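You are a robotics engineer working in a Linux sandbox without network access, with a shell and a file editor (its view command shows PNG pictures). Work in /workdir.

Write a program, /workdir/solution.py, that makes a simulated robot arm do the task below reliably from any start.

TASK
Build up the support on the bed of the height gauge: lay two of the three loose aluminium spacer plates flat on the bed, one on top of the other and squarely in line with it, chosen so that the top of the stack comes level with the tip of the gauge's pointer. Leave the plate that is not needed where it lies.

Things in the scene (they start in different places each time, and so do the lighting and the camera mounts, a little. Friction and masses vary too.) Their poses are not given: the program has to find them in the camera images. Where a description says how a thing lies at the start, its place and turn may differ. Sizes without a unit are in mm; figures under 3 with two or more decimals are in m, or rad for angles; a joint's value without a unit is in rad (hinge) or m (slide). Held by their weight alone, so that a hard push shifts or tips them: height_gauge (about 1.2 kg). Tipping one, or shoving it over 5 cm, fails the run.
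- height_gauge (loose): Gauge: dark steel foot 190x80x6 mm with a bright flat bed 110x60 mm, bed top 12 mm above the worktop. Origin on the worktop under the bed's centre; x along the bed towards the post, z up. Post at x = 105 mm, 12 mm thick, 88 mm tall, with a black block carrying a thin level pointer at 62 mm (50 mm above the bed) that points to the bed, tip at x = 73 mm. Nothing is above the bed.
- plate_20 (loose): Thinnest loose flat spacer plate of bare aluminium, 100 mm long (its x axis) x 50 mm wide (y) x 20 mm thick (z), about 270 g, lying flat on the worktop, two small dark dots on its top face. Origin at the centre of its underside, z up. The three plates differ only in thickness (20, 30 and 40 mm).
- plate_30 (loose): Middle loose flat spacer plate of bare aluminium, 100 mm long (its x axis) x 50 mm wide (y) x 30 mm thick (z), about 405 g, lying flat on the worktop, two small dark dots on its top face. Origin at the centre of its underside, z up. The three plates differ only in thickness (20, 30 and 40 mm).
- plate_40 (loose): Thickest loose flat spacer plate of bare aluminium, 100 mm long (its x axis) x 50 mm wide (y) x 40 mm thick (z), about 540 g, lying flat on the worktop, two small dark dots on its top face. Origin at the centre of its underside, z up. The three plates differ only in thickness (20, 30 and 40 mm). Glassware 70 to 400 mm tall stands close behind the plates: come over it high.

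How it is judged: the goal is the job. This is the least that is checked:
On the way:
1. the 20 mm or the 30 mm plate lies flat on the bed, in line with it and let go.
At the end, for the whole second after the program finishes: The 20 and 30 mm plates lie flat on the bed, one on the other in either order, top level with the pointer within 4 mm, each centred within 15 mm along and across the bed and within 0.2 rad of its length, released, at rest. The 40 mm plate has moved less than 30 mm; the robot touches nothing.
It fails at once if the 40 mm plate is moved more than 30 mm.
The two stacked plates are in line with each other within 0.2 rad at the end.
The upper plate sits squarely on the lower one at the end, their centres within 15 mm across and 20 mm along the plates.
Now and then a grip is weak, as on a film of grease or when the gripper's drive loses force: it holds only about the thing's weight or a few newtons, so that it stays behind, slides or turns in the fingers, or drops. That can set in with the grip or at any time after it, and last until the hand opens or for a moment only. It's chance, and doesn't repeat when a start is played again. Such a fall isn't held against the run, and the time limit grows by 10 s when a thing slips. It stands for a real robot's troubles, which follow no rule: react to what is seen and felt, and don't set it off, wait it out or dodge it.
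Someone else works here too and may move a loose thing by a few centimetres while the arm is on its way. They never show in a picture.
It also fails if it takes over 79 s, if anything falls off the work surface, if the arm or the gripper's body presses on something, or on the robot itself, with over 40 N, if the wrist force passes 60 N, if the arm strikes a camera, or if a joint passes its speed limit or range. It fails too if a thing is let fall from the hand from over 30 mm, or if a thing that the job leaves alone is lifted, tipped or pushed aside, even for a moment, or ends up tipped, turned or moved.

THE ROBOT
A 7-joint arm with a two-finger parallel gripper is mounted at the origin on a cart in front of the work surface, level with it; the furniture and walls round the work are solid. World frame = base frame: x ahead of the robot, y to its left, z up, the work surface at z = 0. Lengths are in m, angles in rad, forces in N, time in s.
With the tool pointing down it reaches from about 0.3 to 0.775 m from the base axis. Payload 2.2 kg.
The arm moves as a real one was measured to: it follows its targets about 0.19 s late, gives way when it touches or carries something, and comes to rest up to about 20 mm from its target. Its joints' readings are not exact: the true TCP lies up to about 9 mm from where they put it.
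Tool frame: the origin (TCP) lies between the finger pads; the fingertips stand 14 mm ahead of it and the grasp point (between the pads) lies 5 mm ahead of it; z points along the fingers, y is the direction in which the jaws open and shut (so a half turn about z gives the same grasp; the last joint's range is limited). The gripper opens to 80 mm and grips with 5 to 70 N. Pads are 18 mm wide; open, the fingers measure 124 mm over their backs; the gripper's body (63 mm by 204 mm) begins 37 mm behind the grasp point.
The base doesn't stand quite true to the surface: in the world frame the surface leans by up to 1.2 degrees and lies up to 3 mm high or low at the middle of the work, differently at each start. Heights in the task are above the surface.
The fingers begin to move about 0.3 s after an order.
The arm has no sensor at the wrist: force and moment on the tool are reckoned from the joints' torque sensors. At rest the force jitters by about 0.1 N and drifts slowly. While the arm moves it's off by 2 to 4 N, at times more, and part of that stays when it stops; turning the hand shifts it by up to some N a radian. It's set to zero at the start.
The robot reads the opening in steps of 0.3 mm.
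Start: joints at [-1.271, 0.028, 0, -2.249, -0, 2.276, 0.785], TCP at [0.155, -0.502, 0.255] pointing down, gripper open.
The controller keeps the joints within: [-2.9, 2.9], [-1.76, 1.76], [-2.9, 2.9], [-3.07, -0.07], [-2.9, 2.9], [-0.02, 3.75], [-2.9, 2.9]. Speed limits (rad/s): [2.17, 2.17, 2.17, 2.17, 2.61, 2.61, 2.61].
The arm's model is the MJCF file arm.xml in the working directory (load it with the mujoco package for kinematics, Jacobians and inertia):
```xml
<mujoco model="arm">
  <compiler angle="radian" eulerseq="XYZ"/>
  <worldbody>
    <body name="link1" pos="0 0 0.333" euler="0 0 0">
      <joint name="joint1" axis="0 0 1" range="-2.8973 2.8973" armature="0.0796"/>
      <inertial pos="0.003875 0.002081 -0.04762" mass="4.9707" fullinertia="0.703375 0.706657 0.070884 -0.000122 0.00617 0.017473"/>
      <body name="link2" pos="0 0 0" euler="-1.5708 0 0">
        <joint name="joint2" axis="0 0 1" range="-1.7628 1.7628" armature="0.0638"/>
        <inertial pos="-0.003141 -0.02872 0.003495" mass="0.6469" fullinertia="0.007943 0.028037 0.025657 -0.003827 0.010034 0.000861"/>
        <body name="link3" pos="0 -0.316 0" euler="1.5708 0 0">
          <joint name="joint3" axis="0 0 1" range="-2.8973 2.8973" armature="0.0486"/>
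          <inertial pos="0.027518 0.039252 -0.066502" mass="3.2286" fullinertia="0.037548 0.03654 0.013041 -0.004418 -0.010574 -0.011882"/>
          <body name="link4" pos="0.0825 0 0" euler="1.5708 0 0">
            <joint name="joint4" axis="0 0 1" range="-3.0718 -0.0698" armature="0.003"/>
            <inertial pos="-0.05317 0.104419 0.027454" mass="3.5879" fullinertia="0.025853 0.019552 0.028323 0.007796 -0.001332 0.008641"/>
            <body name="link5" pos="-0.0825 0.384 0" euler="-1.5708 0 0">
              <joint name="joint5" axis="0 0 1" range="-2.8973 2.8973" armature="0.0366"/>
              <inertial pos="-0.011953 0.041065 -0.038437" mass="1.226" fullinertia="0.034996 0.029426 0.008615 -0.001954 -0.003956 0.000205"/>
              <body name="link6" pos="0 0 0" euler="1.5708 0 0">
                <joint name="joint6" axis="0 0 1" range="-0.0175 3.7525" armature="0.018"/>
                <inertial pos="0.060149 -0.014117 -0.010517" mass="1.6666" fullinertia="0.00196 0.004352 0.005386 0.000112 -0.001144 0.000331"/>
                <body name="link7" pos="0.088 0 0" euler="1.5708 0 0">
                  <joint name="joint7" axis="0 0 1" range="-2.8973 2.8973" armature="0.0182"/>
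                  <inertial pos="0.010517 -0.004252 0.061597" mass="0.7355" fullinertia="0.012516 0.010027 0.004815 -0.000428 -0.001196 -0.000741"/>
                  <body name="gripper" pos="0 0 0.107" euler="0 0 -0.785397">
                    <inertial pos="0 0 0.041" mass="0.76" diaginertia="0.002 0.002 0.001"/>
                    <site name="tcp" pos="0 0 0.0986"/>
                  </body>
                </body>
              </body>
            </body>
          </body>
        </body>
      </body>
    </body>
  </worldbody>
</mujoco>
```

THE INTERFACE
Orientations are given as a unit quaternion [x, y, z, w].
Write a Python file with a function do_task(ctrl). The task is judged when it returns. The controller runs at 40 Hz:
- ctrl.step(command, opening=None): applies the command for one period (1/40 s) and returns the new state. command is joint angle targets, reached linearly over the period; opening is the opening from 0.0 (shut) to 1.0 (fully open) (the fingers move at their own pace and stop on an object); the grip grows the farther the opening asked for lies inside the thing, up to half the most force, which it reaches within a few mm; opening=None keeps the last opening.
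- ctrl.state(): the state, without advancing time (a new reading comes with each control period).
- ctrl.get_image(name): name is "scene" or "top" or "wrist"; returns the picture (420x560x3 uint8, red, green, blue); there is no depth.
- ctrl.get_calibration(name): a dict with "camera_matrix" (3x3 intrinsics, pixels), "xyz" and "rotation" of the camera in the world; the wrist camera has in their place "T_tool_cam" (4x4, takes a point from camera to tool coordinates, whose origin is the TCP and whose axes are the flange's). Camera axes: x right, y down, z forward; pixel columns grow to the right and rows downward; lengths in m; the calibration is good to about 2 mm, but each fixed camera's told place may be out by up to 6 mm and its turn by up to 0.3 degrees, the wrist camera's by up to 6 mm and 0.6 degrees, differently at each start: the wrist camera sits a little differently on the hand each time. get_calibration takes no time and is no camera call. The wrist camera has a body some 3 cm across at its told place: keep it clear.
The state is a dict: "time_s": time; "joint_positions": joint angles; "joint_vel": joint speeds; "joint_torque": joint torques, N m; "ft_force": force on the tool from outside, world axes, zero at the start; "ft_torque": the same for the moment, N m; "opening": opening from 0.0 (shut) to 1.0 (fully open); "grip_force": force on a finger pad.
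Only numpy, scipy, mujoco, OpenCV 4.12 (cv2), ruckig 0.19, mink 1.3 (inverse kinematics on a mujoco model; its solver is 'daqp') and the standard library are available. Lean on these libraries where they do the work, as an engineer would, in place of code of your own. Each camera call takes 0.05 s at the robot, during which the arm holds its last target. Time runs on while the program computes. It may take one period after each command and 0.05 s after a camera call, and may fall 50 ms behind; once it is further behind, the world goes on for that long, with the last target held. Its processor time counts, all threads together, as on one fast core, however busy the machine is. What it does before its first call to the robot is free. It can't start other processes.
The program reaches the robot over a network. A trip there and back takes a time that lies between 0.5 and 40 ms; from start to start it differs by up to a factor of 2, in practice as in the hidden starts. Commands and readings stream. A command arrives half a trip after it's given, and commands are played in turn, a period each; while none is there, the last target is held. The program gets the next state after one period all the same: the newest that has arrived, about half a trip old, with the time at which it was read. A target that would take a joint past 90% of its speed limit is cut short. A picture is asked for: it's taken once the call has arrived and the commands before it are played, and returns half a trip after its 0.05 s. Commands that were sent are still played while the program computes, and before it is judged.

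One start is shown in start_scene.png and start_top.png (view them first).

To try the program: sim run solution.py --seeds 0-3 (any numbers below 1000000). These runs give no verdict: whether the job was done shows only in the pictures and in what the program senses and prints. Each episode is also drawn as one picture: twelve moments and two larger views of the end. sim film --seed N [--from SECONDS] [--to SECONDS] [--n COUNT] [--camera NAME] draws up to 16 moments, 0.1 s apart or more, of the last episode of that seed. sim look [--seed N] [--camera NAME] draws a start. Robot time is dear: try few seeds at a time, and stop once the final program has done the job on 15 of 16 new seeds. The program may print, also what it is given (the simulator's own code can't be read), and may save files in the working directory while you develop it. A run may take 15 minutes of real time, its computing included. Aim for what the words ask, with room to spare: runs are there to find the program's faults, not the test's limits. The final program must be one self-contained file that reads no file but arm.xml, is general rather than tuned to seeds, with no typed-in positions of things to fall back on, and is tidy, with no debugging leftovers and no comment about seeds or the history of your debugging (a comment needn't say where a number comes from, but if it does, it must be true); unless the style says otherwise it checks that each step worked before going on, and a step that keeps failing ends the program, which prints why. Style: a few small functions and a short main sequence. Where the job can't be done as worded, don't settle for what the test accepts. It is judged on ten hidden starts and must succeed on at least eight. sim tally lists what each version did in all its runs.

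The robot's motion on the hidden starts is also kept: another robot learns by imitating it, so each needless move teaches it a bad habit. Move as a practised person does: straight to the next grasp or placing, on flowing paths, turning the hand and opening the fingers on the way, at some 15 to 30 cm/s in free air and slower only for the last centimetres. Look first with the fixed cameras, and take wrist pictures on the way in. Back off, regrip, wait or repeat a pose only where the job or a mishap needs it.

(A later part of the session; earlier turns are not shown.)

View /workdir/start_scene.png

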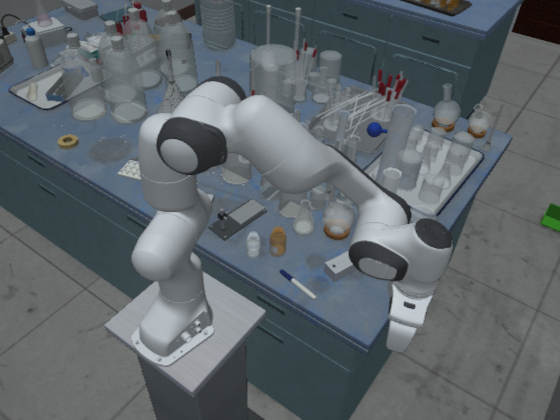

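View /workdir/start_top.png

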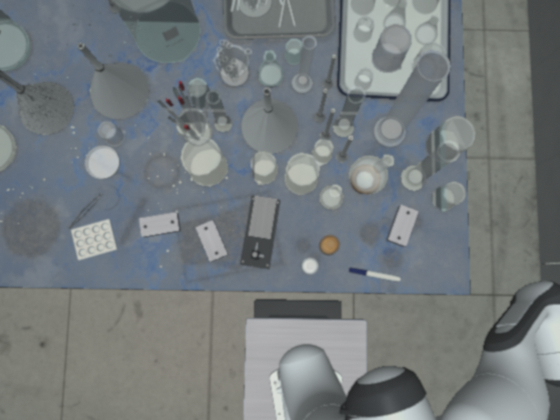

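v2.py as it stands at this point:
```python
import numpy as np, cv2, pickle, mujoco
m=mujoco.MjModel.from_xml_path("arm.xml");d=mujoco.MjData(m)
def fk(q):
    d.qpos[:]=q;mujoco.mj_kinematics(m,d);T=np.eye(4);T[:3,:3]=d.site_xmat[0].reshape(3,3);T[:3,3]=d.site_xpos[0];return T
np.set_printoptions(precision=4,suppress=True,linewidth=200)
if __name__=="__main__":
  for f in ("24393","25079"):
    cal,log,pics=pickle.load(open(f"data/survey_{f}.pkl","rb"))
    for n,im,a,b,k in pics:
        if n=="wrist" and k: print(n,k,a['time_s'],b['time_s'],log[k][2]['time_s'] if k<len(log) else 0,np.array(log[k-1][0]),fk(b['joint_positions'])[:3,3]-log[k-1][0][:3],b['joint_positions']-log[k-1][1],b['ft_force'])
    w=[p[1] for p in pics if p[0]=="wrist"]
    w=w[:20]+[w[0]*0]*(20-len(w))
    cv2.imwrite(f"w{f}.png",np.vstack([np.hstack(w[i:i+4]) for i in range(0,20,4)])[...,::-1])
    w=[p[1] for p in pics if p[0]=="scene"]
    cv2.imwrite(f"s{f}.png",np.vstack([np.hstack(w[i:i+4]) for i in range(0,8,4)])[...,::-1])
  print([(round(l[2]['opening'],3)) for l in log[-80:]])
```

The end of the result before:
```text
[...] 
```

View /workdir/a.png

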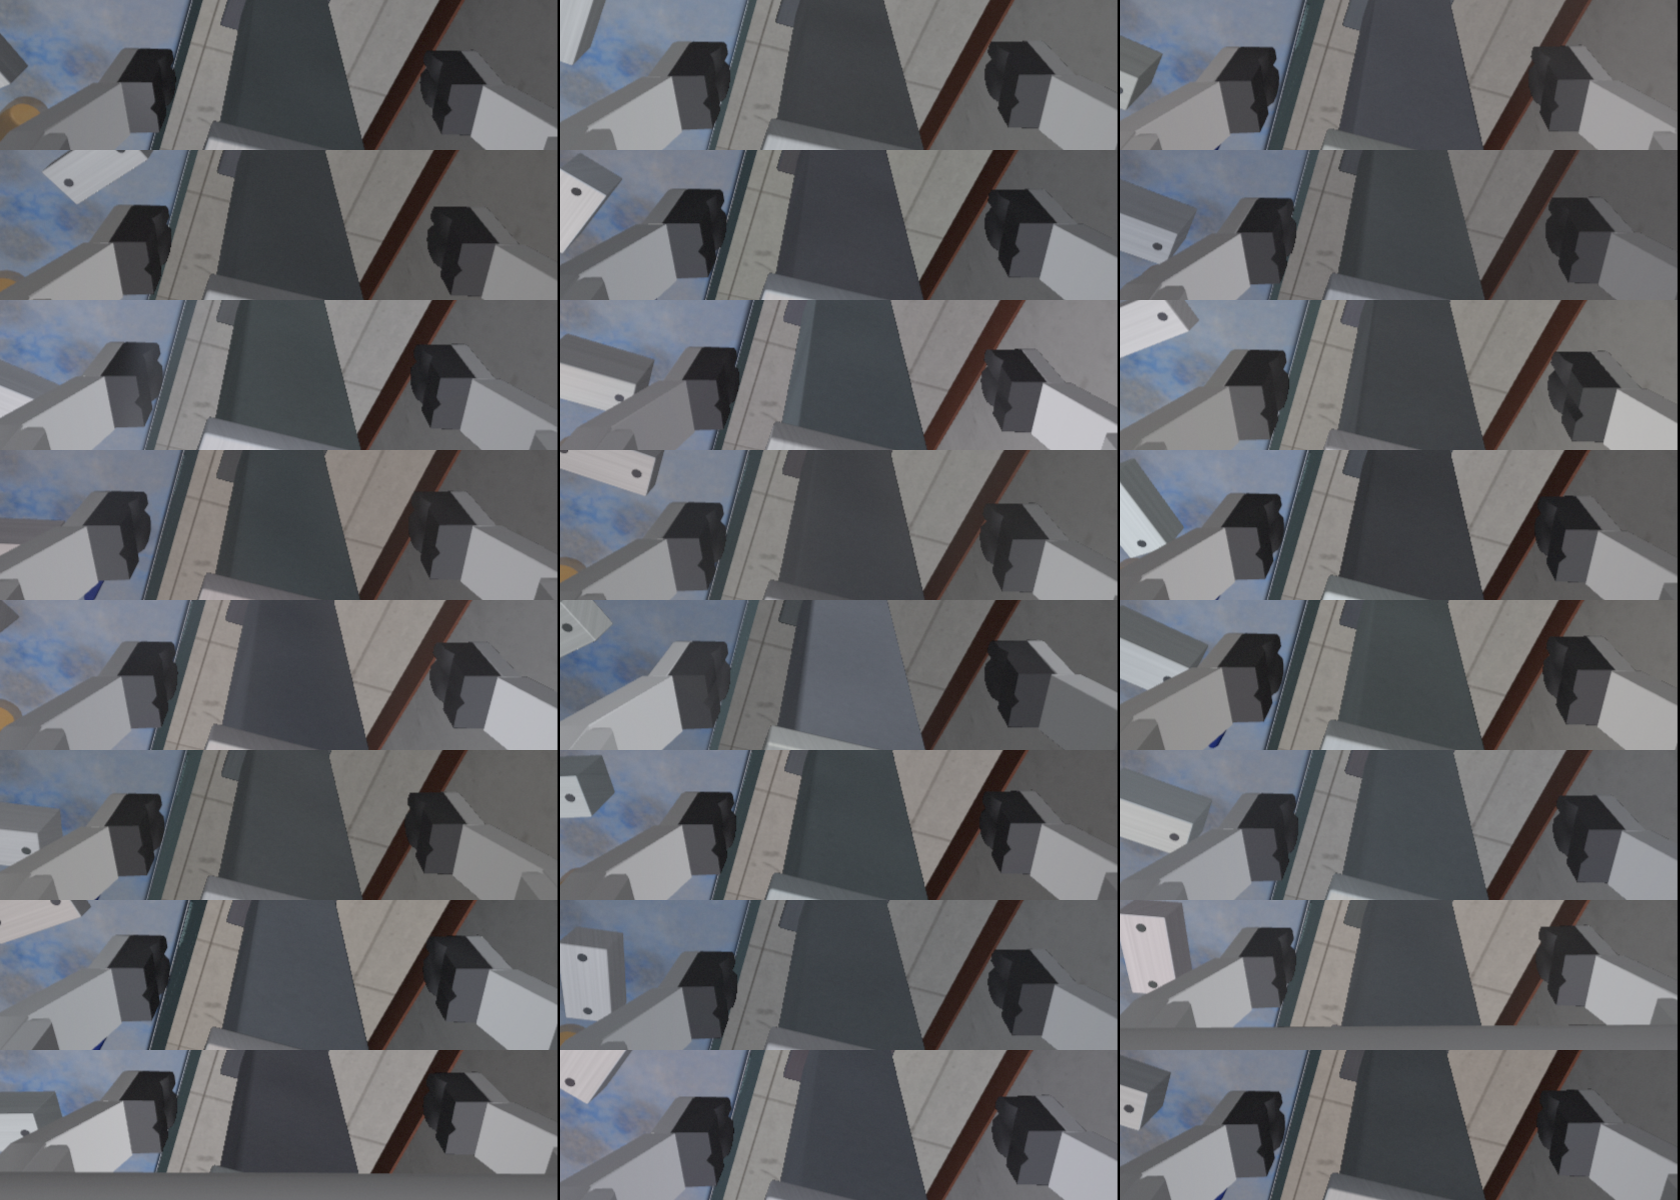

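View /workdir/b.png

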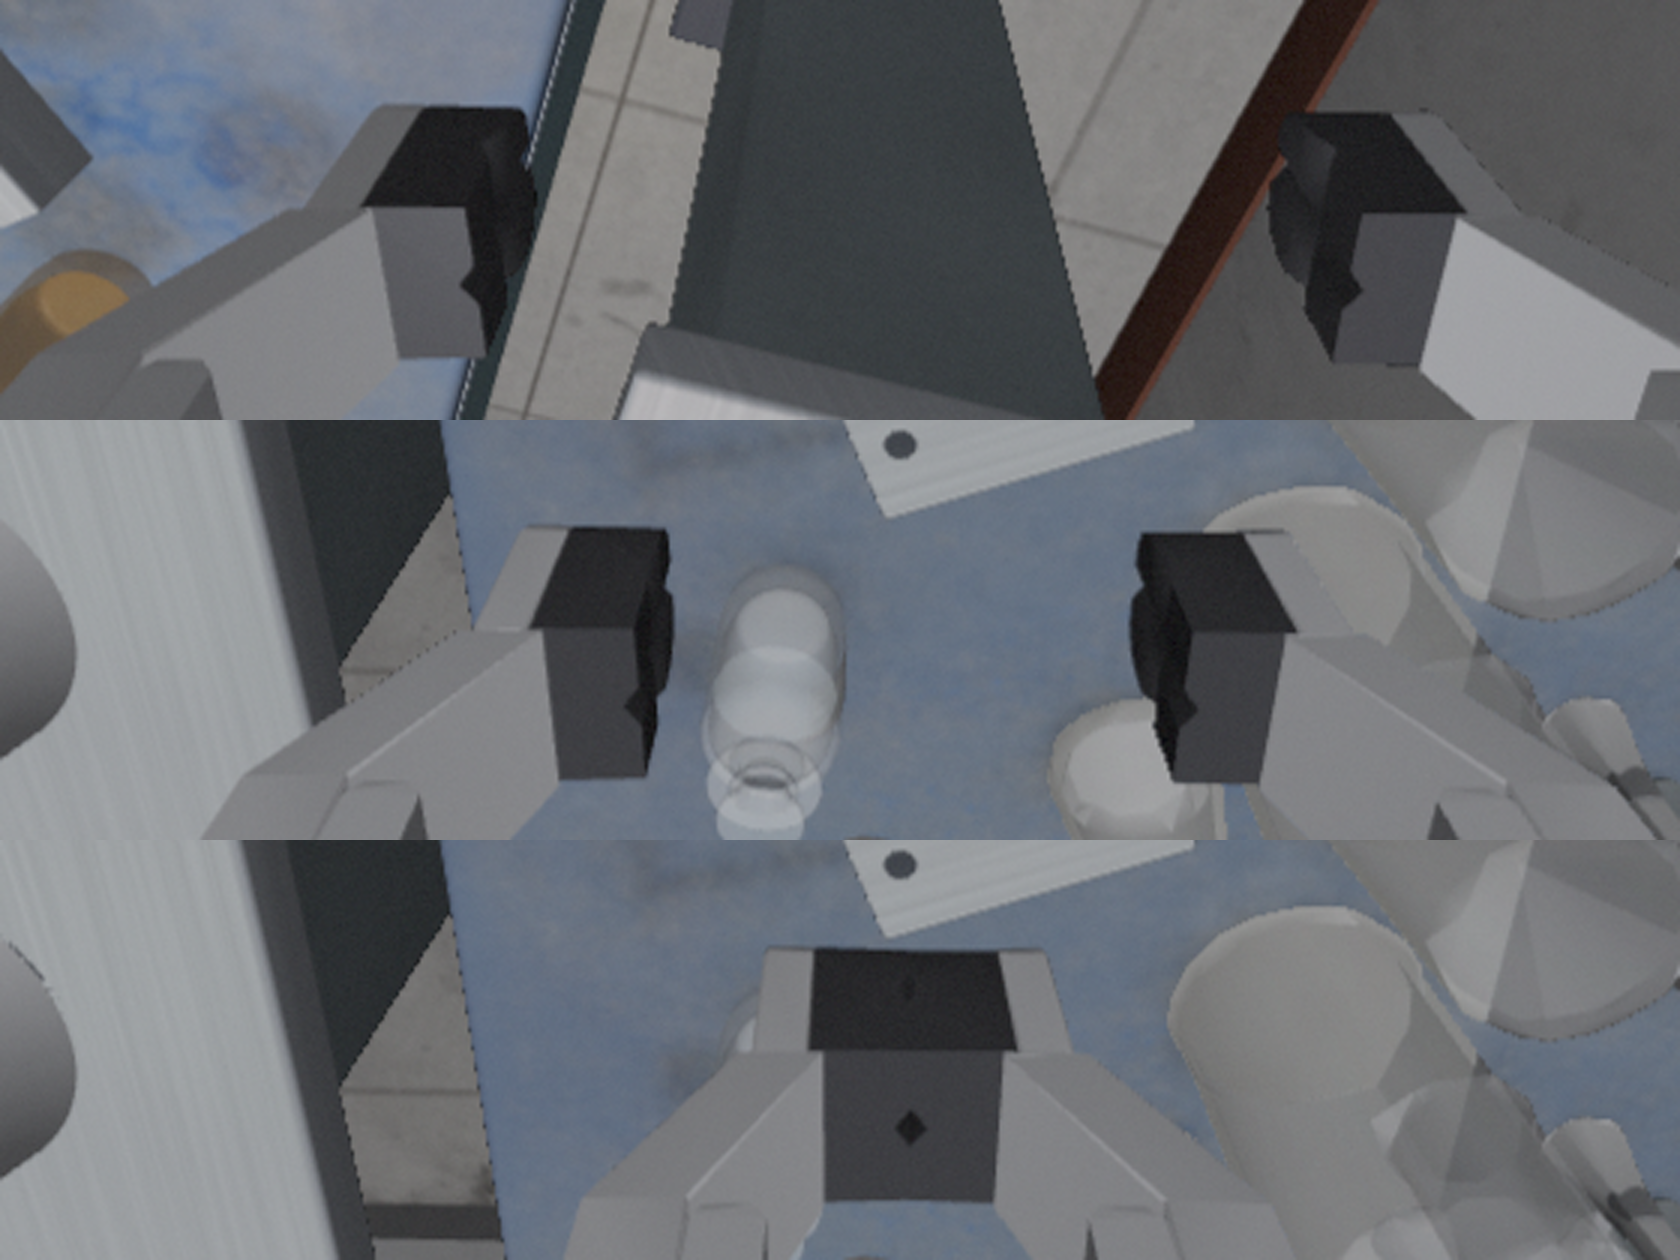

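```bash
cd /workdir; cat > vis.py <<'E'
import cv2
import numpy as np
from scipy.spatial.transform import Rotation

cv2.setNumThreads(1)
LENGTH, WIDTH = 0.100, 0.050
THICKNESSES = np.array([0.020, 0.030, 0.040])
BED_HEIGHT = 0.012

def pose(xyz, yaw=0.0, pitch=0.0):
    T = np.eye(4)
    T[:3, :3] = Rotation.from_euler("ZY", [yaw, pitch]).as_matrix()
    T[:3, 3] = xyz
    return T

def apply(T, points):
    return points @ T[:3, :3].T + T[:3, 3]

def yaw_of(T):
    return np.arctan2(T[1, 0], T[0, 0])

def rectangle(length, width, x=0.0, z=0.0, bright=1):
    """Rows of [point, direction to the darker side] round a level rectangle."""
    rows = []
    for side in (-1, 1):
        rows += [[x + a, side * width / 2, z, 0, side * bright, 0] for a in np.linspace(-0.45, 0.45, 20) * length]
        rows += [[x + side * length / 2, a, z, side * bright, 0, 0] for a in np.linspace(-0.42, 0.42, 12) * width]
    return np.array(rows)

def dot(x, radius=0.005):
    return np.array([[x + radius * np.cos(a), radius * np.sin(a), 0, -np.cos(a), -np.sin(a), 0]
                     for a in np.arange(12) * np.pi / 6])

PLATE = np.vstack([rectangle(LENGTH, WIDTH), dot(-0.035), dot(0.035)])
GAUGE = np.vstack([rectangle(0.110, 0.060), rectangle(0.190, 0.080, 0.040, -0.006, -1)])

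class View:
    def __init__(self, image, K, T):
        self.rgb = image.astype(np.float32)
        self.red = cv2.GaussianBlur(self.rgb[..., 0], (0, 0), 0.7)
        self.K, self.T = K, T
        self.P = K @ np.linalg.inv(T)[:3]
        self.clear = np.ones(image.shape[:2], np.float32)

    def project(self, points):
        h = points @ self.P[:, :3].T + self.P[:, 3]
        return h[..., :2] / np.maximum(h[..., 2:], 1e-3)

    def sample(self, layer, pixels):
        return cv2.remap(layer, pixels.astype(np.float32), None, cv2.INTER_LINEAR)

    def plan(self, layer, centre, half, cell):
        """The layer as seen from straight above, on the level plane through centre: rows x, columns y."""
        nx, ny = (2 * np.round(np.array(half) / cell) + 1).astype(int)
        grid = np.array([[0, cell, centre[0] - nx // 2 * cell], [cell, 0, centre[1] - ny // 2 * cell],
                         [0, 0, centre[2]], [0, 0, 1]])
        return cv2.warpPerspective(layer, self.P @ grid, (ny, nx), flags=cv2.INTER_LINEAR | cv2.WARP_INVERSE_MAP)

def search(view, model, centre, reach, yaws, count=1, cell=0.0025):
    r = int(np.linalg.norm(model[:, :2], axis=1).max() / cell) + 2
    half = np.add(reach, r * cell) * np.ones(2)
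    flat = cv2.GaussianBlur(view.plan(view.red, centre, half, cell / 2), (0, 0), 1.2)[::2, ::2]
    clear = cv2.erode(view.plan(view.clear, centre, half, cell / 2)[::2, ::2], np.ones((3, 3))) > 0.99
    gx, gy = np.gradient(flat)
    norm = clear / (np.hypot(gx, gy) + 4)
    slope = np.dstack([gx * norm, gy * norm]).astype(np.float32)
    scores = []
    nx, ny = np.array(flat.shape) - 2 * r
    gx, gy = slope[..., 0].copy(), slope[..., 1].copy()
    for yaw in yaws:
        turn = pose([0, 0, 0], yaw)[:2, :2]
        at = np.round(model[:, :2] @ turn.T / cell).astype(int) + r
        dark = (model[:, 3:5] @ turn.T).astype(np.float32)
        windows = [np.lib.stride_tricks.sliding_window_view(g, (nx, ny))[at[:, 0], at[:, 1]] for g in (gx, gy)]
        scores.append(-np.tensordot(dark[:, 0], windows[0], 1) - np.tensordot(dark[:, 1], windows[1], 1))
    scores = np.array(scores) / len(model)
    found = []
    for _ in range(count):
        k, i, j = np.unravel_index(scores.argmax(), scores.shape)
        found.append((pose(centre + np.array([i - (nx - 1) / 2, j - (ny - 1) / 2, 0]) * cell, yaws[k]), scores[k, i, j]))
        scores[:, max(i - 16, 0):i + 17, max(j - 16, 0):j + 17] = -1
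    return found

def refine(view, model, T, free=(0, 1, 2, 5)):
    free = list(free)
    scale = view.K[0, 0] / np.linalg.norm(T[:3, 3] - view.T[:3, 3])
    for window in (0.005, 0.004, 0.002, 0.001):
        reach = max(window * scale, 1.5)
        points = apply(T, model[:, :3]); pixels = view.project(points)
        along = view.project(apply(T, model[:, :3] + 1e-3 * np.cross(model[:, 3:], [0, 0, 1]))) - pixels
        normal = along[:, ::-1] * [1, -1] / np.linalg.norm(along, axis=1, keepdims=True)
        offsets = np.arange(-np.ceil(2 * reach) - 2, np.ceil(2 * reach) + 3) / 2
        line = pixels[:, None] + offsets[:, None] * normal[:, None]
        profile = view.sample(view.red, line)
        seen = view.sample(view.clear, line).min(1) > 0.99
        drop = profile[:, :-2] - profile[:, 2:]
        best = (drop * np.exp(-0.5 * (offsets[1:-1] / reach) ** 2))[:, 1:-1].argmax(1) + 1
        a, b, c = (drop[np.arange(len(best)), best + k] for k in (-1, 0, 1))
        good = seen & (b > 2.5) & (b >= a) & (b >= c)
        error = offsets[best + 1] + 0.25 * (c - a) / np.maximum(2 * b - a - c, 1e-3)
        moves = [np.broadcast_to(axis, points.shape) for axis in T[:3, :3].T]
        moves += [np.cross(axis, points - T[:3, 3]) for axis in T[:3, :3].T]
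        J = np.array([((view.project(points + 1e-4 * moves[k]) - pixels) * normal).sum(1) for k in free]).T / 1e-4
        prior = np.diag(np.array([50, 50, 100, 5, 5, 5.0])[free] ** 2)
        step, residual = np.zeros(6), error
        for _ in range(4):
            weight = good / (1 + (residual / (0.4 * reach)) ** 2)
            step[free] = np.linalg.solve(J.T * weight @ J + prior, J.T * weight @ error)
            residual = error - J @ step[free]
        delta = pose(step[:3]); delta[:3, :3] = Rotation.from_rotvec(step[3:]).as_matrix()
        T = T @ delta
    fits = good & (abs(residual) < max(1.0, 0.0006 * scale))
    return T, fits.sum() / max(seen.sum(), 1), seen.mean()

def thickness_votes(view, T):
    depths = np.arange(0, 0.0465, 0.0005)
    votes = np.zeros(3)
    edge = rectangle(LENGTH, WIDTH)
    for outward in np.unique(edge[:, 3:], axis=0):
        top = apply(T, edge[(edge[:, 3:] == outward).all(1), :3])
        ray = view.T[:3, 3] - top.mean(0)
        lean = ray @ T[:3, :3] @ outward / ray[2]
        if lean * view.K[0, 0] / np.linalg.norm(ray) * 0.01 < 2.2:
            continue
        pixels = view.project(top[:, None] - depths[:, None] * T[:3, 2])
        seen = view.sample(view.clear, pixels).min(1) > 0.99
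        if seen.sum() < 8:
            continue
        colour = np.median(view.sample(view.rgb, pixels[seen]), axis=0)
        change = np.linalg.norm(colour[10:] - colour[:-10], axis=1)
        at = depths[5:-5]
        for k, t in enumerate(THICKNESSES):
            step = change[abs(at - t) < 0.0021].max()
            before = change[(at > 0.010) & (at < t - 0.0069)].max()
            votes[k] += np.clip((step - 2 * before - 2) / 10, 0, 1)
    return votes
E
cat > t1.py <<'E'
from vis import *
from v2 import fk
import pickle,glob,time
def fixed(im,cal):
    T=pose(cal['xyz']);T[:3,:3]=Rotation.from_quat(cal['rotation']).as_matrix();return View(im,cal['camera_matrix'],T)
def draw(im,v,model,T,s=1):
    for p in v.project(apply(T,model[:,:3])): cv2.circle(im,tuple(np.round(((p+.5)*s-.5)*16).astype(int)),12,(255,0,0),-1,cv2.LINE_AA,4)
if __name__=="__main__":
  for f in sorted(glob.glob("data/start*")):
    d=pickle.load(open(f,"rb"));v=fixed(d['top'],d['top_cal']);t=time.time()
    g=search(v,GAUGE,[.45,.0,.012],[.22,.6],np.arange(63)*.1,2);t1=time.time()
    ps=search(v,PLATE,[.45,0,.03],[.22,.6],np.arange(32)*np.pi/32,4);t2=time.time()
    print(f[10:],"%.2f %.2f"%(t1-t,t2-t1),"G",np.round([x[1] for x in g],2),np.round(g[0][0][:2,3],3),round(yaw_of(g[0][0]),2),np.round(refine(v,GAUGE,g[0][0],(0,1,5))[1],2),"P",np.round([x[1] for x in ps],2),np.round([refine(v,PLATE,x[0],(0,1,5))[1] for x in ps],2))
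  for f in ("24393","25079"):
    cal,log,pics=pickle.load(open(f"data/survey_{f}.pkl","rb"))
    v=fixed(pics[0][1],cal['top'])
    objs=[(GAUGE,refine(v,GAUGE,search(v,GAUGE,[.45,.0,.012],[.22,.6],np.arange(63)*.1)[0][0],(0,1,5))[0])]+[(PLATE,refine(v,PLATE,x[0],(0,1,5))[0]) for x in search(v,PLATE,[.45,0,.03],[.22,.6],np.arange(32)*np.pi/32,3)]
    out=[]
    for oi,(M,T) in enumerate(objs):
      print("obj",T[:3,3],yaw_of(T))
      for k,(n,im,a,b,_) in enumerate(pics):
        if n!="wrist": continue
        v=View(im,cal['wrist']['camera_matrix'],fk(b['joint_positions'])@cal['wrist']['T_tool_cam']);v.clear[300:]=0
        px=v.project(T[:3,3])
        if not(0<px[0]<560 and 0<px[1]<300): continue
        t=time.time();(T1,s),=search(v,M,T[:3,3],.045,yaw_of(T)+np.arange(-4,5)*.08);t1=time.time();T2,q,seen=refine(v,M,T1);t2=time.time()
        print(k,T2[:3,3],"%.3f s%.2f q%.2f seen%.2f"%(yaw_of(T2),s,q,seen),thickness_votes(v,T2).round(2) if oi else "","%.3f %.3f"%(t1-t,t2-t1),"v %.2f"%abs(b['joint_vel']).max())
        if oi in(0,1) and seen>.95 and abs(b['joint_vel']).max()<.05: out.append(v.plan(v.rgb,T2[:3,3],[.15,.06],.0003).astype(np.uint8)); 
    cv2.imwrite("a.png",np.hstack(out[:5])[...,::-1])
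E
OMP_NUM_THREADS=1 python t1.py
```

View /workdir/a.png

```text
0.pkl 3.79 0.48 G [0.57 0.37] [0.413 0.312] 2.9 0.68 P [0.8  0.79 0.79 0.51] [0.8  0.93 0.73 0.31]
1.pkl 1.99 0.55 G [0.61 0.4 ] [0.405 0.195] -3.08 0.68 P [0.81 0.81 0.8  0.48] [0.73 0.8  0.76 0.28]
2.pkl 2.08 0.53 G [0.58 0.38] [0.415 0.128] -2.88 0.62 P [0.8  0.79 0.76 0.5 ] [0.84 0.78 0.75 0.5 ]
217868.pkl 1.64 0.44 G [0.56 0.37] [0.418 0.19 ] 2.9 0.67 P [0.81 0.8  0.78 0.5 ] [0.68 0.67 0.76 0.32]
233165.pkl 1.71 0.58 G [0.6  0.35] [0.522 0.415] 3.0 0.64 P [0.84 0.82 0.81 0.5 ] [0.8  0.82 0.73 0.17]
233376.pkl 1.82 0.47 G [0.61 0.36] [0.382 0.365] -2.98 0.72 P [0.81 0.79 0.79 0.51] [0.83 0.76 0.73 0.33]
235524.pkl 1.76 0.51 G [0.56 0.32] [0.388 0.222] 2.9 0.71 P [0.8  0.8  0.78 0.47] [0.83 0.67 0.84 0.3 ]
236497.pkl 1.70 0.51 G [0.59 0.36] [0.545 0.43 ] 2.9 0.74 P [0.81 0.79 0.78 0.53] [0.73 0.7  0.76 0.24]
244417.pkl 1.75 0.51 G [0.55 0.36] [0.425 0.388] 2.9 0.73 P [0.84 0.84 0.82 0.55] [0.73 0.81 0.75 0.3 ]
244920.pkl 2.15 0.45 G [0.58 0.35] [0.402 0.385] 2.9 0.65 P [0.79 0.78 0.77 0.46] [0.81 0.73 0.78 0.4 ]
246320.pkl 1.70 0.51 G [0.62 0.34] [0.503 0.425] 3.1 0.66 P [0.79 0.79 0.79 0.51] [0.78 0.73 0.82 0.3 ]
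254266.pkl 1.66 0.44 G [0.61 0.38] [0.445 0.45 ] -2.98 0.65 P [0.83 0.83 0.81 0.5 ] [0.83 0.67 0.83 0.16]
259733.pkl 1.68 0.53 G [0.59 0.35] [0.43 0.13] -2.98 0.62 P [0.8  0.79 0.78 0.51] [0.8  0.73 0.81 0.41]
259820.pkl 1.67 0.46 G [0.57 0.3 ] [0.378 0.38 ] 3.1 0.59 P [0.79 0.75 0.7  0.54] [0.84 0.85 0.72 0.36]
260701.pkl 1.64 0.54 G [0.57 0.32] [0.392 0.17 ] 3.0 0.7 P [0.77 0.76 0.75 0.47] [0.77 0.81 0.73 0.43]
277131.pkl 1.72 0.53 G [0.55 0.36] [0.418 0.342] 3.0 0.67 P [0.82 0.81 0.81 0.45] [0.81 0.83 0.92 0.45]
283204.pkl 1.74 0.48 G [0.58 0.37] [0.39  0.308] -3.08 0.63 P [0.79 0.79 0.78 0.49] [0.74 0.74 0.7  0.3 ]
286257.pkl 1.74 0.46 G [0.55 0.34] [0.418 0.175] 3.0 0.63 P [0.81 0.81 0.8  0.47] [0.65 0.8  0.83 0.28]
293940.pkl 1.71 0.54 G [0.54 0.32] [0.405 0.39 ] 2.9 0.73 P [0.78 0.78 0.77 0.49] [0.92 0.81 0.75 0.51]
3.pkl 1.97 0.49 G [0.59 0.38] [0.408 0.398] 2.9 0.6 P [0.84 0.83 0.82 0.49] [0.8  0.66 0.77 0.34]
4.pkl 1.90 0.58 G [0.58 0.37] [0.425 0.173] 2.9 0.7 P [0.83 0.83 0.81 0.47] [0.8  0.77 0.84 0.28]
5.pkl 1.79 0.50 G [0.58 0.36] [0.415 0.12 ] -3.08 0.65 P [0.8  0.78 0.78 0.48] [0.78 0.76 0.78 0.28]
6.pkl 1.92 0.55 G [0.58 0.33] [0.428 0.4  ] 3.1 0.66 P [0.79 0.78 0.77 0.48] [0.89 0.81 0.84 0.48]
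7.pkl 1.95 0.54 G [0.59 0.35] [0.39  0.428] 3.0 0.68 P [0.81 0.8  0.8  0.47] [0.72 0.92 0.81 0.38]
obj [0.4055 0.1954 0.012 ] -3.0945255406807095
19 [0.4195 0.2002 0.0099] -3.107 s0.32 q0.23 seen0.62  0.007 0.003 v 0.34
20 [0.4195 0.2    0.0119] -3.096 s0.37 q0.41 seen0.73  0.007 0.004 v 0.00
23 [0.4195 0.2021 0.0113] -3.097 s0.37 q0.50 seen0.75  0.007 0.004 v 0.15
24 [0.4187 0.2118 0.0152] -3.092 s0.53 q0.52 seen1.00  0.007 0.004 v 0.64
25 [0.4188 0.2123 0.015 ] -3.101 s0.59 q0.57 seen1.00  0.010 0.004 v 0.59
26 [0.4172 0.211  0.0136] -3.114 s0.63 q0.67 seen1.00  0.007 0.004 v 0.37
27 [0.4157 0.2023 0.0125] -3.119 s0.64 q0.64 seen1.00  0.008 0.004 v 0.00
30 [0.4158 0.2041 0.0129] -3.119 s0.64 q0.60 seen1.00  0.008 0.004 v 0.11
31 [0.415  0.2154 0.0124] -3.124 s0.60 q0.60 seen1.00  0.008 0.004 v 0.44
32 [0.4144 0.2144 0.0101] -3.136 s0.62 q0.66 seen1.00  0.007 0.004 v 0.46
33 [0.4125 0.2063 0.0082] 3.141 s0.58 q0.62 seen1.00  0.010 0.005 v 0.21
34 [0.412  0.202  0.0088] 3.139 s0.58 q0.59 seen1.00  0.008 0.006 v 0.00
37 [0.4117 0.201  0.0084] 3.138 s0.58 q0.57 seen1.00  0.009 0.004 v 0.04
38 [0.4129 0.1897 0.0033] 3.139 s0.54 q0.56 seen1.00  0.009 0.006 v 0.46
39 [0.4135 0.1906 0.0075] -3.133 s0.56 q0.59 seen1.00  0.008 0.005 v 0.49
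40 [0.4136 0.1979 0.0097] -3.121 s0.57 q0.71 seen0.91  0.008 0.004 v 0.18
41 [0.4145 0.2019 0.0128] -3.120 s0.58 q0.70 seen0.90  0.007 0.004 v 0.00
44 [0.4151 0.2026 0.0137] -3.110 s0.59 q0.67 seen0.90  0.008 0.004 v 0.25
45 [0.4148 0.2035 0.0149] -3.073 s0.58 q0.76 seen0.90  0.009 0.006 v 1.02
46 [0.4149 0.2035 0.0146] -3.064 s0.61 q0.65 seen0.98  0.008 0.004 v 1.25
47 [0.4154 0.2037 0.015 ] -3.066 s0.62 q0.62 seen1.00  0.007 0.004 v 1.25
48 [0.4162 0.2037 0.0154] -3.077 s0.64 q0.67 seen1.00  0.007 0.004 v 1.01
49 [0.4165 0.2025 0.0153] -3.115 s0.62 q0.69 seen1.00  0.007 0.004 v 0.25
50 [0.4165 0.2021 0.0136] -3.129 s0.60 q0.67 seen1.00  0.008 0.004 v 0.00
53 [0.4165 0.2021 0.0136] -3.129 s0.60 q0.70 seen1.00  0.009 0.004 v 0.00
54 [0.4165 0.2021 0.0136] -3.129 s0.60 q0.70 seen1.00  0.008 0.004 v 0.00
obj [ 0.39   -0.2917  0.03  ] 1.4086038303627106
2 [ 0.3917 -0.3033  0.0315] 1.394 s0.29 q0.87 seen0.35 [0.24 1.15 0.  ] 0.004 0.004 v 0.00
3 [ 0.3921 -0.3008  0.0318] 1.397 s0.28 q0.93 seen0.34 [0.31 1.62 0.  ] 0.006 0.004 v 0.12
4 [ 0.3977 -0.2832  0.0271] 1.441 s0.52 q0.67 seen0.66 [1. 1. 0.] 0.006 0.005 v 0.54
5 [ 0.4003 -0.2824  0.0276] 1.453 s0.84 q0.70 seen1.00 [0. 1. 0.] 0.006 0.004 v 0.52
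6 [ 0.3973 -0.2923  0.0267] 1.402 s0.86 q0.64 seen1.00 [0. 1. 0.] 0.006 0.005 v 0.15
7 [ 0.3953 -0.2962  0.027 ] 1.390 s0.87 q0.70 seen1.00 [0. 1. 0.] 0.006 0.005 v 0.00
10 [ 0.3951 -0.2936  0.0268] 1.399 s0.87 q0.67 seen1.00 [0. 1. 0.] 0.006 0.005 v 0.16
11 [ 0.396  -0.2839  0.0272] 1.419 s0.86 q0.64 seen1.00 [0. 0. 0.] 0.006 0.005 v 0.40
12 [ 0.3973 -0.282   0.0278] 1.425 s0.86 q0.61 seen1.00 [0. 0. 0.] 0.008 0.007 v 0.42
13 [ 0.3951 -0.2958  0.0282] 1.388 s0.85 q0.59 seen1.00 [0. 0. 0.] 0.009 0.006 v 0.00
16 [ 0.3951 -0.294   0.0276] 1.390 s0.86 q0.74 seen1.00 [0. 0. 0.] 0.009 0.006 v 0.09
17 [ 0.396  -0.2828  0.028 ] 1.389 s0.84 q0.59 seen1.00 [0. 1. 0.] 0.007 0.006 v 0.55
18 [ 0.3947 -0.2837  0.0268] 1.389 s0.71 q0.67 seen0.86 [0. 1. 0.] 0.008 0.006 v 0.62
obj [0.4603 0.4317 0.03  ] 1.0857104170469873
31 [0.4749 0.4566 0.0243] 1.079 s0.47 q0.88 seen0.55 [1. 0. 0.] 0.004 0.003 v 0.44
32 [0.4615 0.4742 0.0333] 1.076 s0.83 q0.45 seen0.99 [1. 0. 0.] 0.005 0.004 v 0.46
33 [0.4601 0.4687 0.0286] 1.072 s0.86 q0.52 seen1.00 [0. 0. 0.] 0.004 0.003 v 0.21
34 [0.4594 0.4646 0.0286] 1.072 s0.86 q0.43 seen1.00 [0. 0. 0.] 0.004 0.004 v 0.00
37 [0.4596 0.4635 0.027 ] 1.070 s0.85 q0.45 seen1.00 [0. 0. 0.] 0.005 0.003 v 0.04
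38 [0.4616 0.4511 0.0223] 1.069 s0.82 q0.52 seen1.00 [0. 0. 0.] 0.005 0.004 v 0.46
39 [0.4605 0.4535 0.0206] 1.080 s0.40 q0.83 seen0.48 [2. 0. 0.] 0.005 0.003 v 0.49
obj [0.401  0.0774 0.03  ] 0.2294872028819442
18 [0.4116 0.0902 0.0395] 0.230 s0.76 q0.63 seen0.93 [0. 0. 1.] 0.004 0.004 v 0.62
19 [0.4107 0.0863 0.0403] 0.222 s0.82 q0.65 seen1.00 [0. 0. 1.] 0.004 0.003 v 0.34
20 [0.4106 0.0799 0.04  ] 0.222 s0.81 q0.61 seen1.00 [0. 0. 1.] 0.005 0.003 v 0.00
23 [0.4106 0.0818 0.0397] 0.221 s0.82 q0.66 seen1.00 [0. 0. 1.] 0.004 0.003 v 0.15
24 [0.4096 0.0933 0.0399] 0.217 s0.84 q0.60 seen1.00 [0. 0. 0.] 0.004 0.003 v 0.64
25 [0.4096 0.0927 0.039 ] 0.209 s0.83 q0.69 seen1.00 [0. 0. 0.] 0.004 0.003 v 0.59
26 [0.4083 0.0908 0.0381] 0.200 s0.82 q0.64 seen1.00 [0. 0. 0.] 0.004 0.003 v 0.37
27 [0.4069 0.082  0.038 ] 0.196 s0.83 q0.65 seen1.00 [0. 0. 1.] 0.005 0.005 v 0.00
30 [0.4069 0.0835 0.0378] 0.195 s0.83 q0.64 seen1.00 [0. 0. 1.] 0.006 0.003 v 0.11
31 [0.4061 0.0944 0.0372] 0.191 s0.82 q0.68 seen1.00 [0. 0. 1.] 0.005 0.004 v 0.44
39 [0.4039 0.0693 0.0327] 0.183 s0.32 q0.79 seen0.39 [0. 0. 1.] 0.004 0.003 v 0.49
40 [0.4049 0.0772 0.0352] 0.186 s0.83 q0.58 seen1.00 [0. 0. 1.] 0.004 0.004 v 0.18
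41 [0.4058 0.0814 0.0385] 0.189 s0.80 q0.66 seen1.00 [0. 0. 1.] 0.004 0.003 v 0.00
44 [0.4076 0.0821 0.0395] 0.195 s0.79 q0.57 seen1.00 [0. 0. 1.] 0.004 0.003 v 0.25
45 [0.4118 0.0828 0.0407] 0.235 s0.80 q0.59 seen1.00 [0. 0. 1.] 0.004 0.003 v 1.02
46 [0.4133 0.0843 0.0433] 0.254 s0.70 q0.59 seen0.84 [0. 0. 1.] 0.004 0.003 v 1.25
47 [0.4141 0.0834 0.0417] 0.247 s0.50 q0.65 seen0.58 [0. 0. 1.] 0.004 0.003 v 1.25
obj [0.4133 0.3131 0.012 ] 2.943431510341469
25 [0.4161 0.3106 0.014 ] 2.898 s0.34 q0.25 seen0.84  0.007 0.004 v 0.59
26 [0.4184 0.3198 0.0187] 2.931 s0.62 q0.52 seen1.00  0.007 0.004 v 0.36
27 [0.4166 0.3095 0.0183] 2.927 s0.64 q0.63 seen1.00  0.007 0.003 v 0.00
30 [0.416  0.3127 0.0168] 2.926 s0.63 q0.69 seen1.00  0.007 0.003 v 0.12
31 [0.4149 0.3224 0.0172] 2.925 s0.65 q0.54 seen1.00  0.007 0.004 v 0.43
32 [0.4139 0.3263 0.0164] 2.917 s0.61 q0.62 seen1.00  0.007 0.003 v 0.47
33 [0.4118 0.3164 0.0154] 2.912 s0.60 q0.70 seen1.00  0.007 0.004 v 0.21
34 [0.411  0.312  0.0157] 2.911 s0.60 q0.78 seen1.00  0.007 0.003 v 0.00
37 [0.4109 0.3108 0.0149] 2.910 s0.61 q0.68 seen1.00  0.007 0.003 v 0.04
38 [0.4124 0.2989 0.0091] 2.909 s0.60 q0.70 seen1.00  0.007 0.004 v 0.46
39 [0.4126 0.2994 0.0125] 2.920 s0.58 q0.60 seen0.95  0.007 0.004 v 0.48
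40 [0.4137 0.3055 0.0145] 2.928 s0.57 q0.70 seen0.89  0.008 0.004 v 0.17
41 [0.4148 0.3104 0.018 ] 2.929 s0.53 q0.60 seen0.89  0.007 0.004 v 0.00
44 [0.4142 0.3112 0.0194] 2.942 s0.53 q0.61 seen0.89  0.007 0.004 v 0.27
45 [0.4101 0.311  0.0206] 2.978 s0.52 q0.58 seen0.98  0.007 0.004 v 1.02
46 [0.4075 0.3111 0.0188] 3.002 s0.54 q0.61 seen0.87  0.009 0.004 v 1.25
47 [0.411  0.3102 0.0185] 2.988 s0.47 q0.63 seen0.73  0.007 0.004 v 1.25
48 [0.4138 0.3102 0.0192] 2.987 s0.34 q0.66 seen0.62  0.007 0.006 v 1.00
49 [0.4207 0.3089 0.0191] 2.937 s0.40 q0.76 seen0.66  0.012 0.004 v 0.24
50 [0.4227 0.3083 0.0172] 2.921 s0.41 q0.66 seen0.69  0.007 0.004 v 0.00
53 [0.4226 0.3083 0.0174] 2.920 s0.41 q0.69 seen0.69  0.007 0.004 v 0.00
54 [0.4226 0.3083 0.0173] 2.921 s0.41 q0.67 seen0.69  0.007 0.014 v 0.00
obj [0.4222 0.1183 0.03  ] 0.3517343312736529
18 [0.423  0.1286 0.0323] 0.341 s0.45 q0.67 seen0.52 [0. 0. 1.] 0.004 0.003 v 0.63
19 [0.4233 0.1182 0.0399] 0.344 s0.82 q0.55 seen1.00 [0. 0. 1.] 0.004 0.003 v 0.33
20 [0.4233 0.1113 0.0405] 0.343 s0.81 q0.58 seen1.00 [0. 0. 1.] 0.004 0.003 v 0.00
23 [0.4233 0.1133 0.04  ] 0.343 s0.81 q0.57 seen1.00 [0. 0. 1.] 0.004 0.003 v 0.15
24 [0.4222 0.1254 0.0411] 0.340 s0.79 q0.59 seen1.00 [0.   0.03 1.  ] 0.004 0.003 v 0.64
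25 [0.422  0.1253 0.0417] 0.335 s0.78 q0.64 seen1.00 [0. 0. 0.] 0.004 0.003 v 0.59
26 [0.4205 0.125  0.0405] 0.331 s0.79 q0.65 seen1.00 [0. 0. 0.] 0.004 0.003 v 0.36
27 [0.4187 0.114  0.0399] 0.327 s0.80 q0.74 seen1.00 [0. 0. 0.] 0.004 0.003 v 0.00
30 [0.4187 0.1162 0.04  ] 0.325 s0.79 q0.70 seen1.00 [0. 0. 0.] 0.005 0.003 v 0.12
31 [0.418  0.1256 0.0405] 0.325 s0.80 q0.67 seen1.00 [0.   0.   0.24] 0.004 0.003 v 0.43
32 [0.417  0.1289 0.0392] 0.317 s0.75 q0.61 seen0.95 [0.   0.   0.22] 0.005 0.003 v 0.47
39 [0.4157 0.1021 0.0364] 0.319 s0.61 q0.55 seen0.76 [0.  0.  0.8] 0.005 0.003 v 0.48
40 [0.416  0.1093 0.0367] 0.325 s0.80 q0.66 seen1.00 [0.   0.   0.25] 0.005 0.004 v 0.17
41 [0.4172 0.1144 0.0404] 0.325 s0.74 q0.68 seen1.00 [0.   0.   0.26] 0.004 0.004 v 0.00
44 [0.4189 0.1152 0.0414] 0.336 s0.72 q0.66 seen1.00 [0.   0.   0.12] 0.004 0.003 v 0.27
45 [0.4222 0.1154 0.0424] 0.376 s0.73 q0.66 seen1.00 [0.   0.   0.26] 0.004 0.003 v 1.02
46 [0.4257 0.1147 0.0427] 0.396 s0.74 q0.62 seen1.00 [0. 0. 0.] 0.004 0.003 v 1.25
47 [0.4272 0.1138 0.0429] 0.383 s0.68 q0.66 seen0.91 [0. 0. 0.] 0.005 0.003 v 1.25
48 [0.4297 0.1143 0.0441] 0.383 s0.60 q0.71 seen0.77 [0. 0. 0.] 0.004 0.003 v 1.00
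49 [0.4269 0.1124 0.0433] 0.333 s0.59 q0.63 seen0.81 [0. 0. 0.] 0.004 0.003 v 0.24
50 [0.4257 0.1118 0.0411] 0.318 s0.62 q0.62 seen0.83 [0. 0. 0.] 0.004 0.003 v 0.00
53 [0.4258 0.1117 0.041 ] 0.320 s0.63 q0.59 seen0.83 [0. 0. 0.] 0.004 0.003 v 0.00
54 [0.4257 0.1119 0.0413] 0.318 s0.62 q0.64 seen0.83 [0. 0. 0.] 0.004 0.003 v 0.00
obj [ 0.4359 -0.222   0.03  ] 2.321684560451239
5 [ 0.436  -0.2169  0.022 ] 2.359 s0.47 q0.66 seen0.57 [0. 1. 0.] 0.004 0.003 v 0.51
6 [ 0.4364 -0.227   0.0221] 2.321 s0.87 q0.69 seen1.00 [0. 1. 0.] 0.005 0.003 v 0.14
7 [ 0.4348 -0.2326  0.0224] 2.305 s0.87 q0.74 seen1.00 [0. 1. 0.] 0.004 0.003 v 0.00
10 [ 0.4338 -0.2296  0.0224] 2.317 s0.87 q0.65 seen1.00 [0. 1. 0.] 0.004 0.003 v 0.16
11 [ 0.433  -0.2194  0.024 ] 2.336 s0.87 q0.69 seen1.00 [0. 1. 0.] 0.004 0.003 v 0.40
12 [ 0.4341 -0.2178  0.0258] 2.341 s0.85 q0.65 seen1.00 [0. 0. 0.] 0.004 0.003 v 0.42
13 [ 0.4343 -0.2347  0.0268] 2.300 s0.86 q0.62 seen1.00 [0. 0. 0.] 0.004 0.003 v 0.00
16 [ 0.4342 -0.2325  0.0262] 2.303 s0.87 q0.60 seen1.00 [0. 0. 0.] 0.004 0.003 v 0.10
17 [ 0.4351 -0.2228  0.0282] 2.301 s0.85 q0.59 seen1.00 [0. 0. 0.] 0.005 0.003 v 0.53
18 [ 0.4339 -0.2184  0.0304] 2.295 s0.85 q0.45 seen1.00 [0.  0.6 0. ] 0.004 0.004 v 0.63
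19 [ 0.4317 -0.227   0.0251] 2.298 s0.54 q0.77 seen0.65 [0. 1. 0.] 0.004 0.003 v 0.33
20 [ 0.4316 -0.2342  0.0249] 2.297 s0.45 q0.79 seen0.53 [0. 2. 0.] 0.004 0.003 v 0.00
23 [ 0.4316 -0.2322  0.0254] 2.294 s0.45 q0.94 seen0.53 [0. 2. 0.] 0.004 0.003 v 0.15
obj [0.4465 0.4282 0.03  ] 0.3473712521612561
31 [0.4505 0.4385 0.029 ] 0.341 s0.68 q0.61 seen0.85 [1. 0. 0.] 0.004 0.004 v 0.43
32 [0.4497 0.4424 0.0287] 0.338 s0.85 q0.70 seen1.00 [1. 0. 0.] 0.004 0.003 v 0.47
33 [0.4476 0.4329 0.0262] 0.332 s0.83 q0.70 seen1.00 [0. 0. 0.] 0.004 0.003 v 0.21
34 [0.4468 0.4284 0.0268] 0.330 s0.85 q0.62 seen1.00 [0. 0. 0.] 0.004 0.003 v 0.00
37 [0.4468 0.4271 0.0253] 0.331 s0.83 q0.68 seen1.00 [0. 0. 0.] 0.004 0.003 v 0.04
38 [0.4487 0.4151 0.0199] 0.329 s0.82 q0.70 seen1.00 [0. 0. 0.] 0.004 0.003 v 0.46
39 [0.4485 0.4157 0.0242] 0.337 s0.72 q0.47 seen0.88 [1. 0. 0.] 0.005 0.003 v 0.48
```

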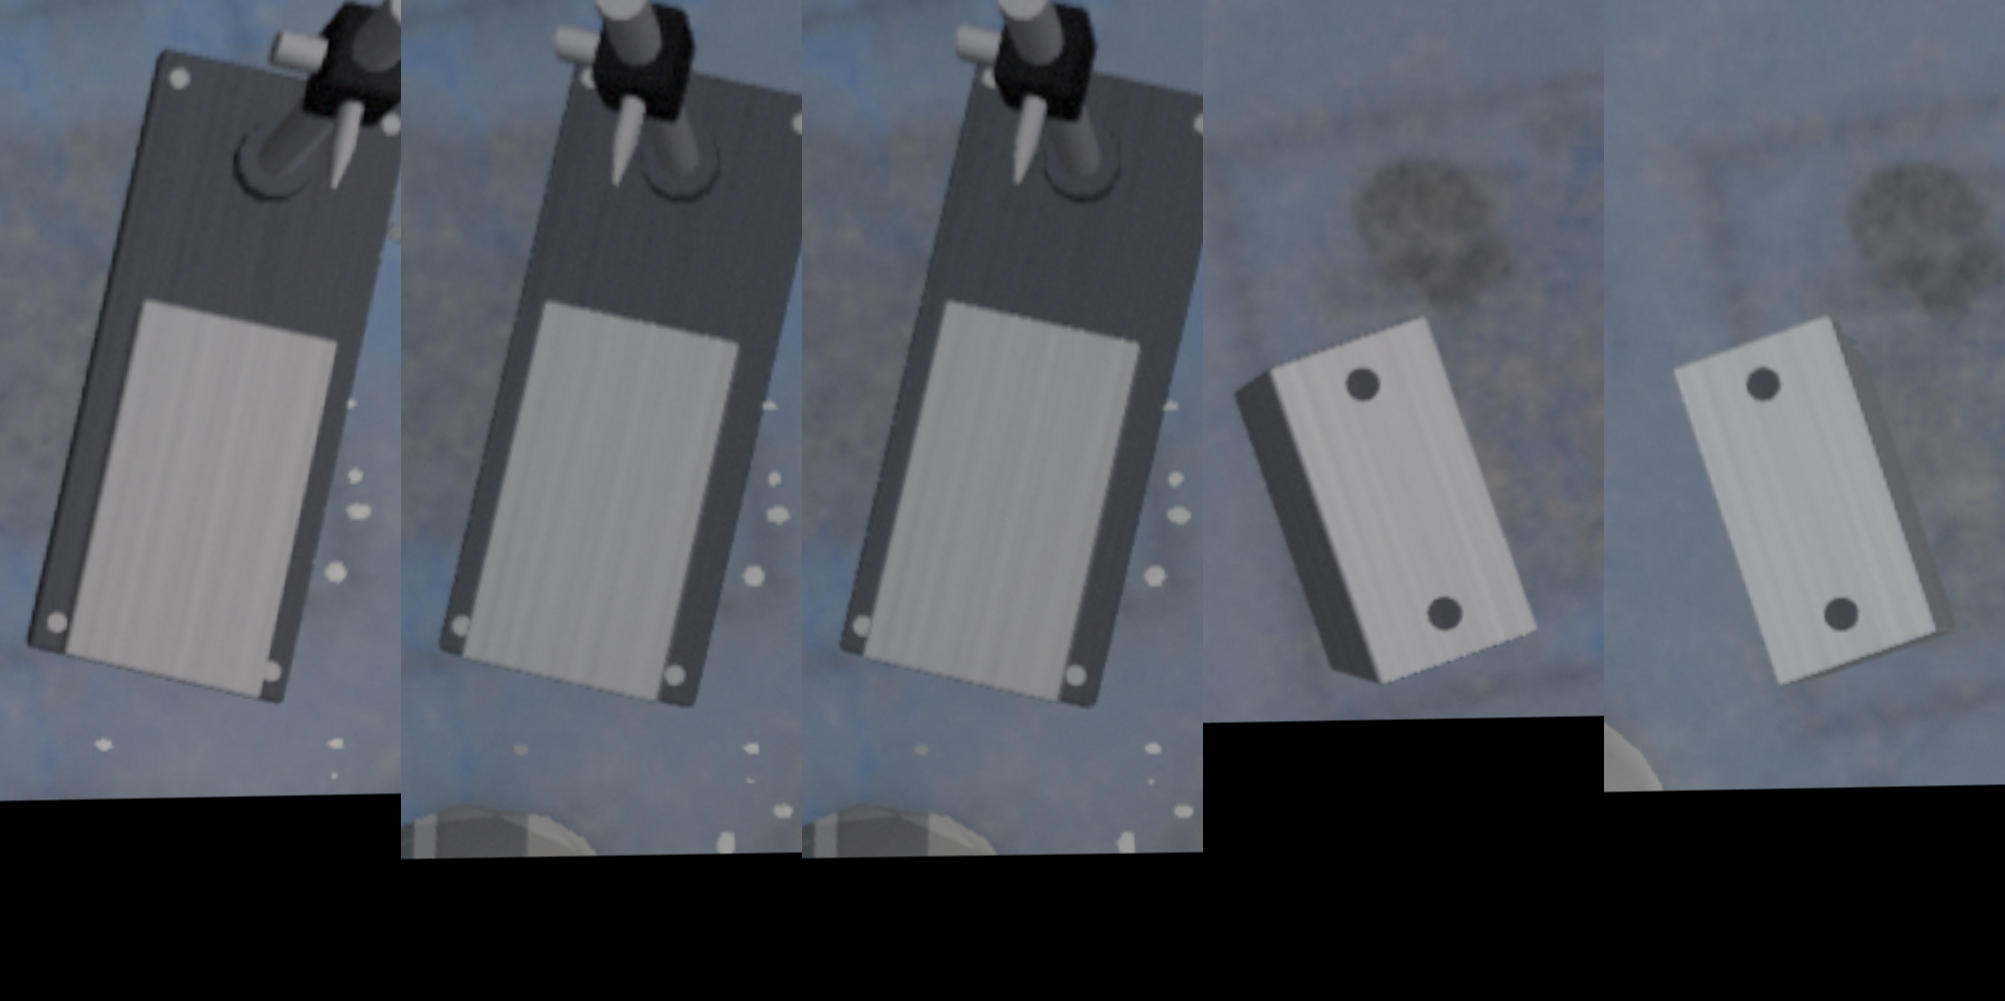

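```bash
cd /workdir; sed -i 's/dot(-0.035), dot(0.035)/dot(-0.036), dot(0.036)/' vis.py; cat > t2.py <<'E'
from t1 import *
import vis
def mk(fx): return np.vstack([rectangle(0.110, 0.060), rectangle(0.190, 0.080, fx, -0.006, -1)])
for f in ("24393","25079"):
    cal,log,pics=pickle.load(open(f"data/survey_{f}.pkl","rb"))
    S=sorted([l[2] for l in log]+[p[3] for p in pics],key=lambda s:s['time_s'])
    ts=np.array([s['time_s'] for s in S]);qs=np.array([s['joint_positions'] for s in S])
    qat=lambda t:np.array([np.interp(t,ts,q) for q in qs.T])
    v=fixed(pics[0][1],cal['top'])
    objs=[(GAUGE,refine(v,GAUGE,search(v,GAUGE,[.45,.0,.012],[.22,.6],np.arange(63)*.1)[0][0],(0,1,5))[0])]+[(PLATE,refine(v,PLATE,x[0],(0,1,5))[0]) for x in search(v,PLATE,[.45,0,.03],[.22,.6],np.arange(32)*np.pi/32,3)]
    for k1 in (-.1,-.05,0,.05):
      obs=[];Q=[];fxq=[]
      for oi,(M,T) in enumerate(objs):
        for k,(n,im,a,b,_) in enumerate(pics):
          if n!="wrist" or k>43: continue
          K=cal['wrist']['camera_matrix']
          im=cv2.undistort(im,K,np.array([k1,0,0,0]))
          v=View(im,K,fk(b['joint_positions'])@cal['wrist']['T_tool_cam']);v.clear[300:]=0
          px=v.project(T[:3,3])
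          if not(0<px[0]<560 and 0<px[1]<300): continue
          (T1,s),=search(v,M,T[:3,3],.045,yaw_of(T)+np.arange(-4,5)*.08);T2,q,seen=refine(v,M,T1)
          if seen>.9 and s>.5 and abs(T2[1,3]-T[1,3])<.1 and not(f=="24393" and oi==2):
            obs.append((oi,b['time_s'],np.linalg.inv(fk(b['joint_positions']))@T2[:,3]));Q.append(q)
            if oi==0: fxq.append([refine(v,mk(x),T2)[1] for x in (.034,.035,.036,.037,.038,.039,.04)])
      print(f,k1,np.mean(Q),np.mean(fxq,0).round(2))
      for dl in (0.03,.04,.05,.06,.07):
        r=[]
        for oi in range(4):
            P=np.array([(fk(qat(t-dl))@p)[:3] for o,t,p in obs if o==oi])
            if len(P): r+=list(P-P.mean(0))
        print("   ",dl,np.std(r,0)*1e3)
E
OMP_NUM_THREADS=1 python t2.py
```

```text
24393 -0.1 0.4949982045102923 [0.53 0.52 0.53 0.57 0.56 0.53 0.52]
    0.03 [1.7628 3.4702 4.897 ]
    0.04 [1.739  2.5452 4.8847]
    0.05 [1.7187 2.2583 4.8998]
    0.06 [1.705  2.8104 4.9353]
    0.07 [1.6965 3.8068 4.9943]
24393 -0.05 0.5484511165577343 [0.55 0.56 0.57 0.6  0.6  0.58 0.55]
    0.03 [1.5743 3.5562 2.8399]
    0.04 [1.5512 2.5363 2.8835]
    0.05 [1.5315 1.9795 2.966 ]
    0.06 [1.5196 2.2389 3.0799]
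    0.07 [1.5092 3.0953 3.223 ]
24393 0 0.6651637073531786 [0.58 0.57 0.58 0.6  0.64 0.63 0.6 ]
    0.03 [2.0387 3.1729 2.0381]
    0.04 [2.0195 1.9643 1.8558]
    0.05 [2.0023 1.1944 1.7175]
    0.06 [1.9952 1.6488 1.6432]
    0.07 [1.9864 2.7476 1.6373]
24393 0.05 0.67059789707419 [0.6  0.59 0.58 0.59 0.61 0.63 0.62]
    0.03 [1.6391 3.3267 1.939 ]
    0.04 [1.611  2.0078 1.8471]
    0.05 [1.5874 0.8065 1.8021]
    0.06 [1.5723 0.9605 1.8052]
    0.07 [1.56   2.1721 1.8614]
25079 -0.1 0.49889377841425997 [0.57 0.56 0.58 0.56 0.56 0.58 0.57]
    0.03 [2.4255 3.8828 3.7186]
    0.04 [2.4148 2.9067 3.596 ]
    0.05 [2.4089 2.2221 3.4941]
    0.06 [2.4079 2.1262 3.4155]
    0.07 [2.4098 2.645  3.3642]
25079 -0.05 0.600140315626996 [0.58 0.57 0.56 0.57 0.59 0.61 0.63]
    0.03 [2.2476 3.9928 3.5318]
    0.04 [2.2315 2.9649 3.417 ]
    0.05 [2.2196 2.1925 3.3239]
    0.06 [2.2121 1.9926 3.2549]
    0.07 [2.2083 2.469  3.2144]
25079 0 0.7091453296627478 [0.6  0.61 0.63 0.62 0.65 0.69 0.66]
    0.03 [2.0078 3.7039 1.7355]
    0.04 [1.9939 2.5416 1.5886]
    0.05 [1.985  1.5476 1.4833]
    0.06 [1.9816 1.2259 1.4298]
    0.07 [1.983  1.8961 1.4347]
25079 0.05 0.6595385903781835 [0.58 0.59 0.58 0.59 0.62 0.63 0.62]
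    0.03 [1.6511 3.8134 2.4616]
    0.04 [1.6385 2.5766 2.4449]
    0.05 [1.6319 1.5072 2.464 ]
    0.06 [1.6321 1.1914 2.5181]
    0.07 [1.6389 1.9619 2.602 ]
```

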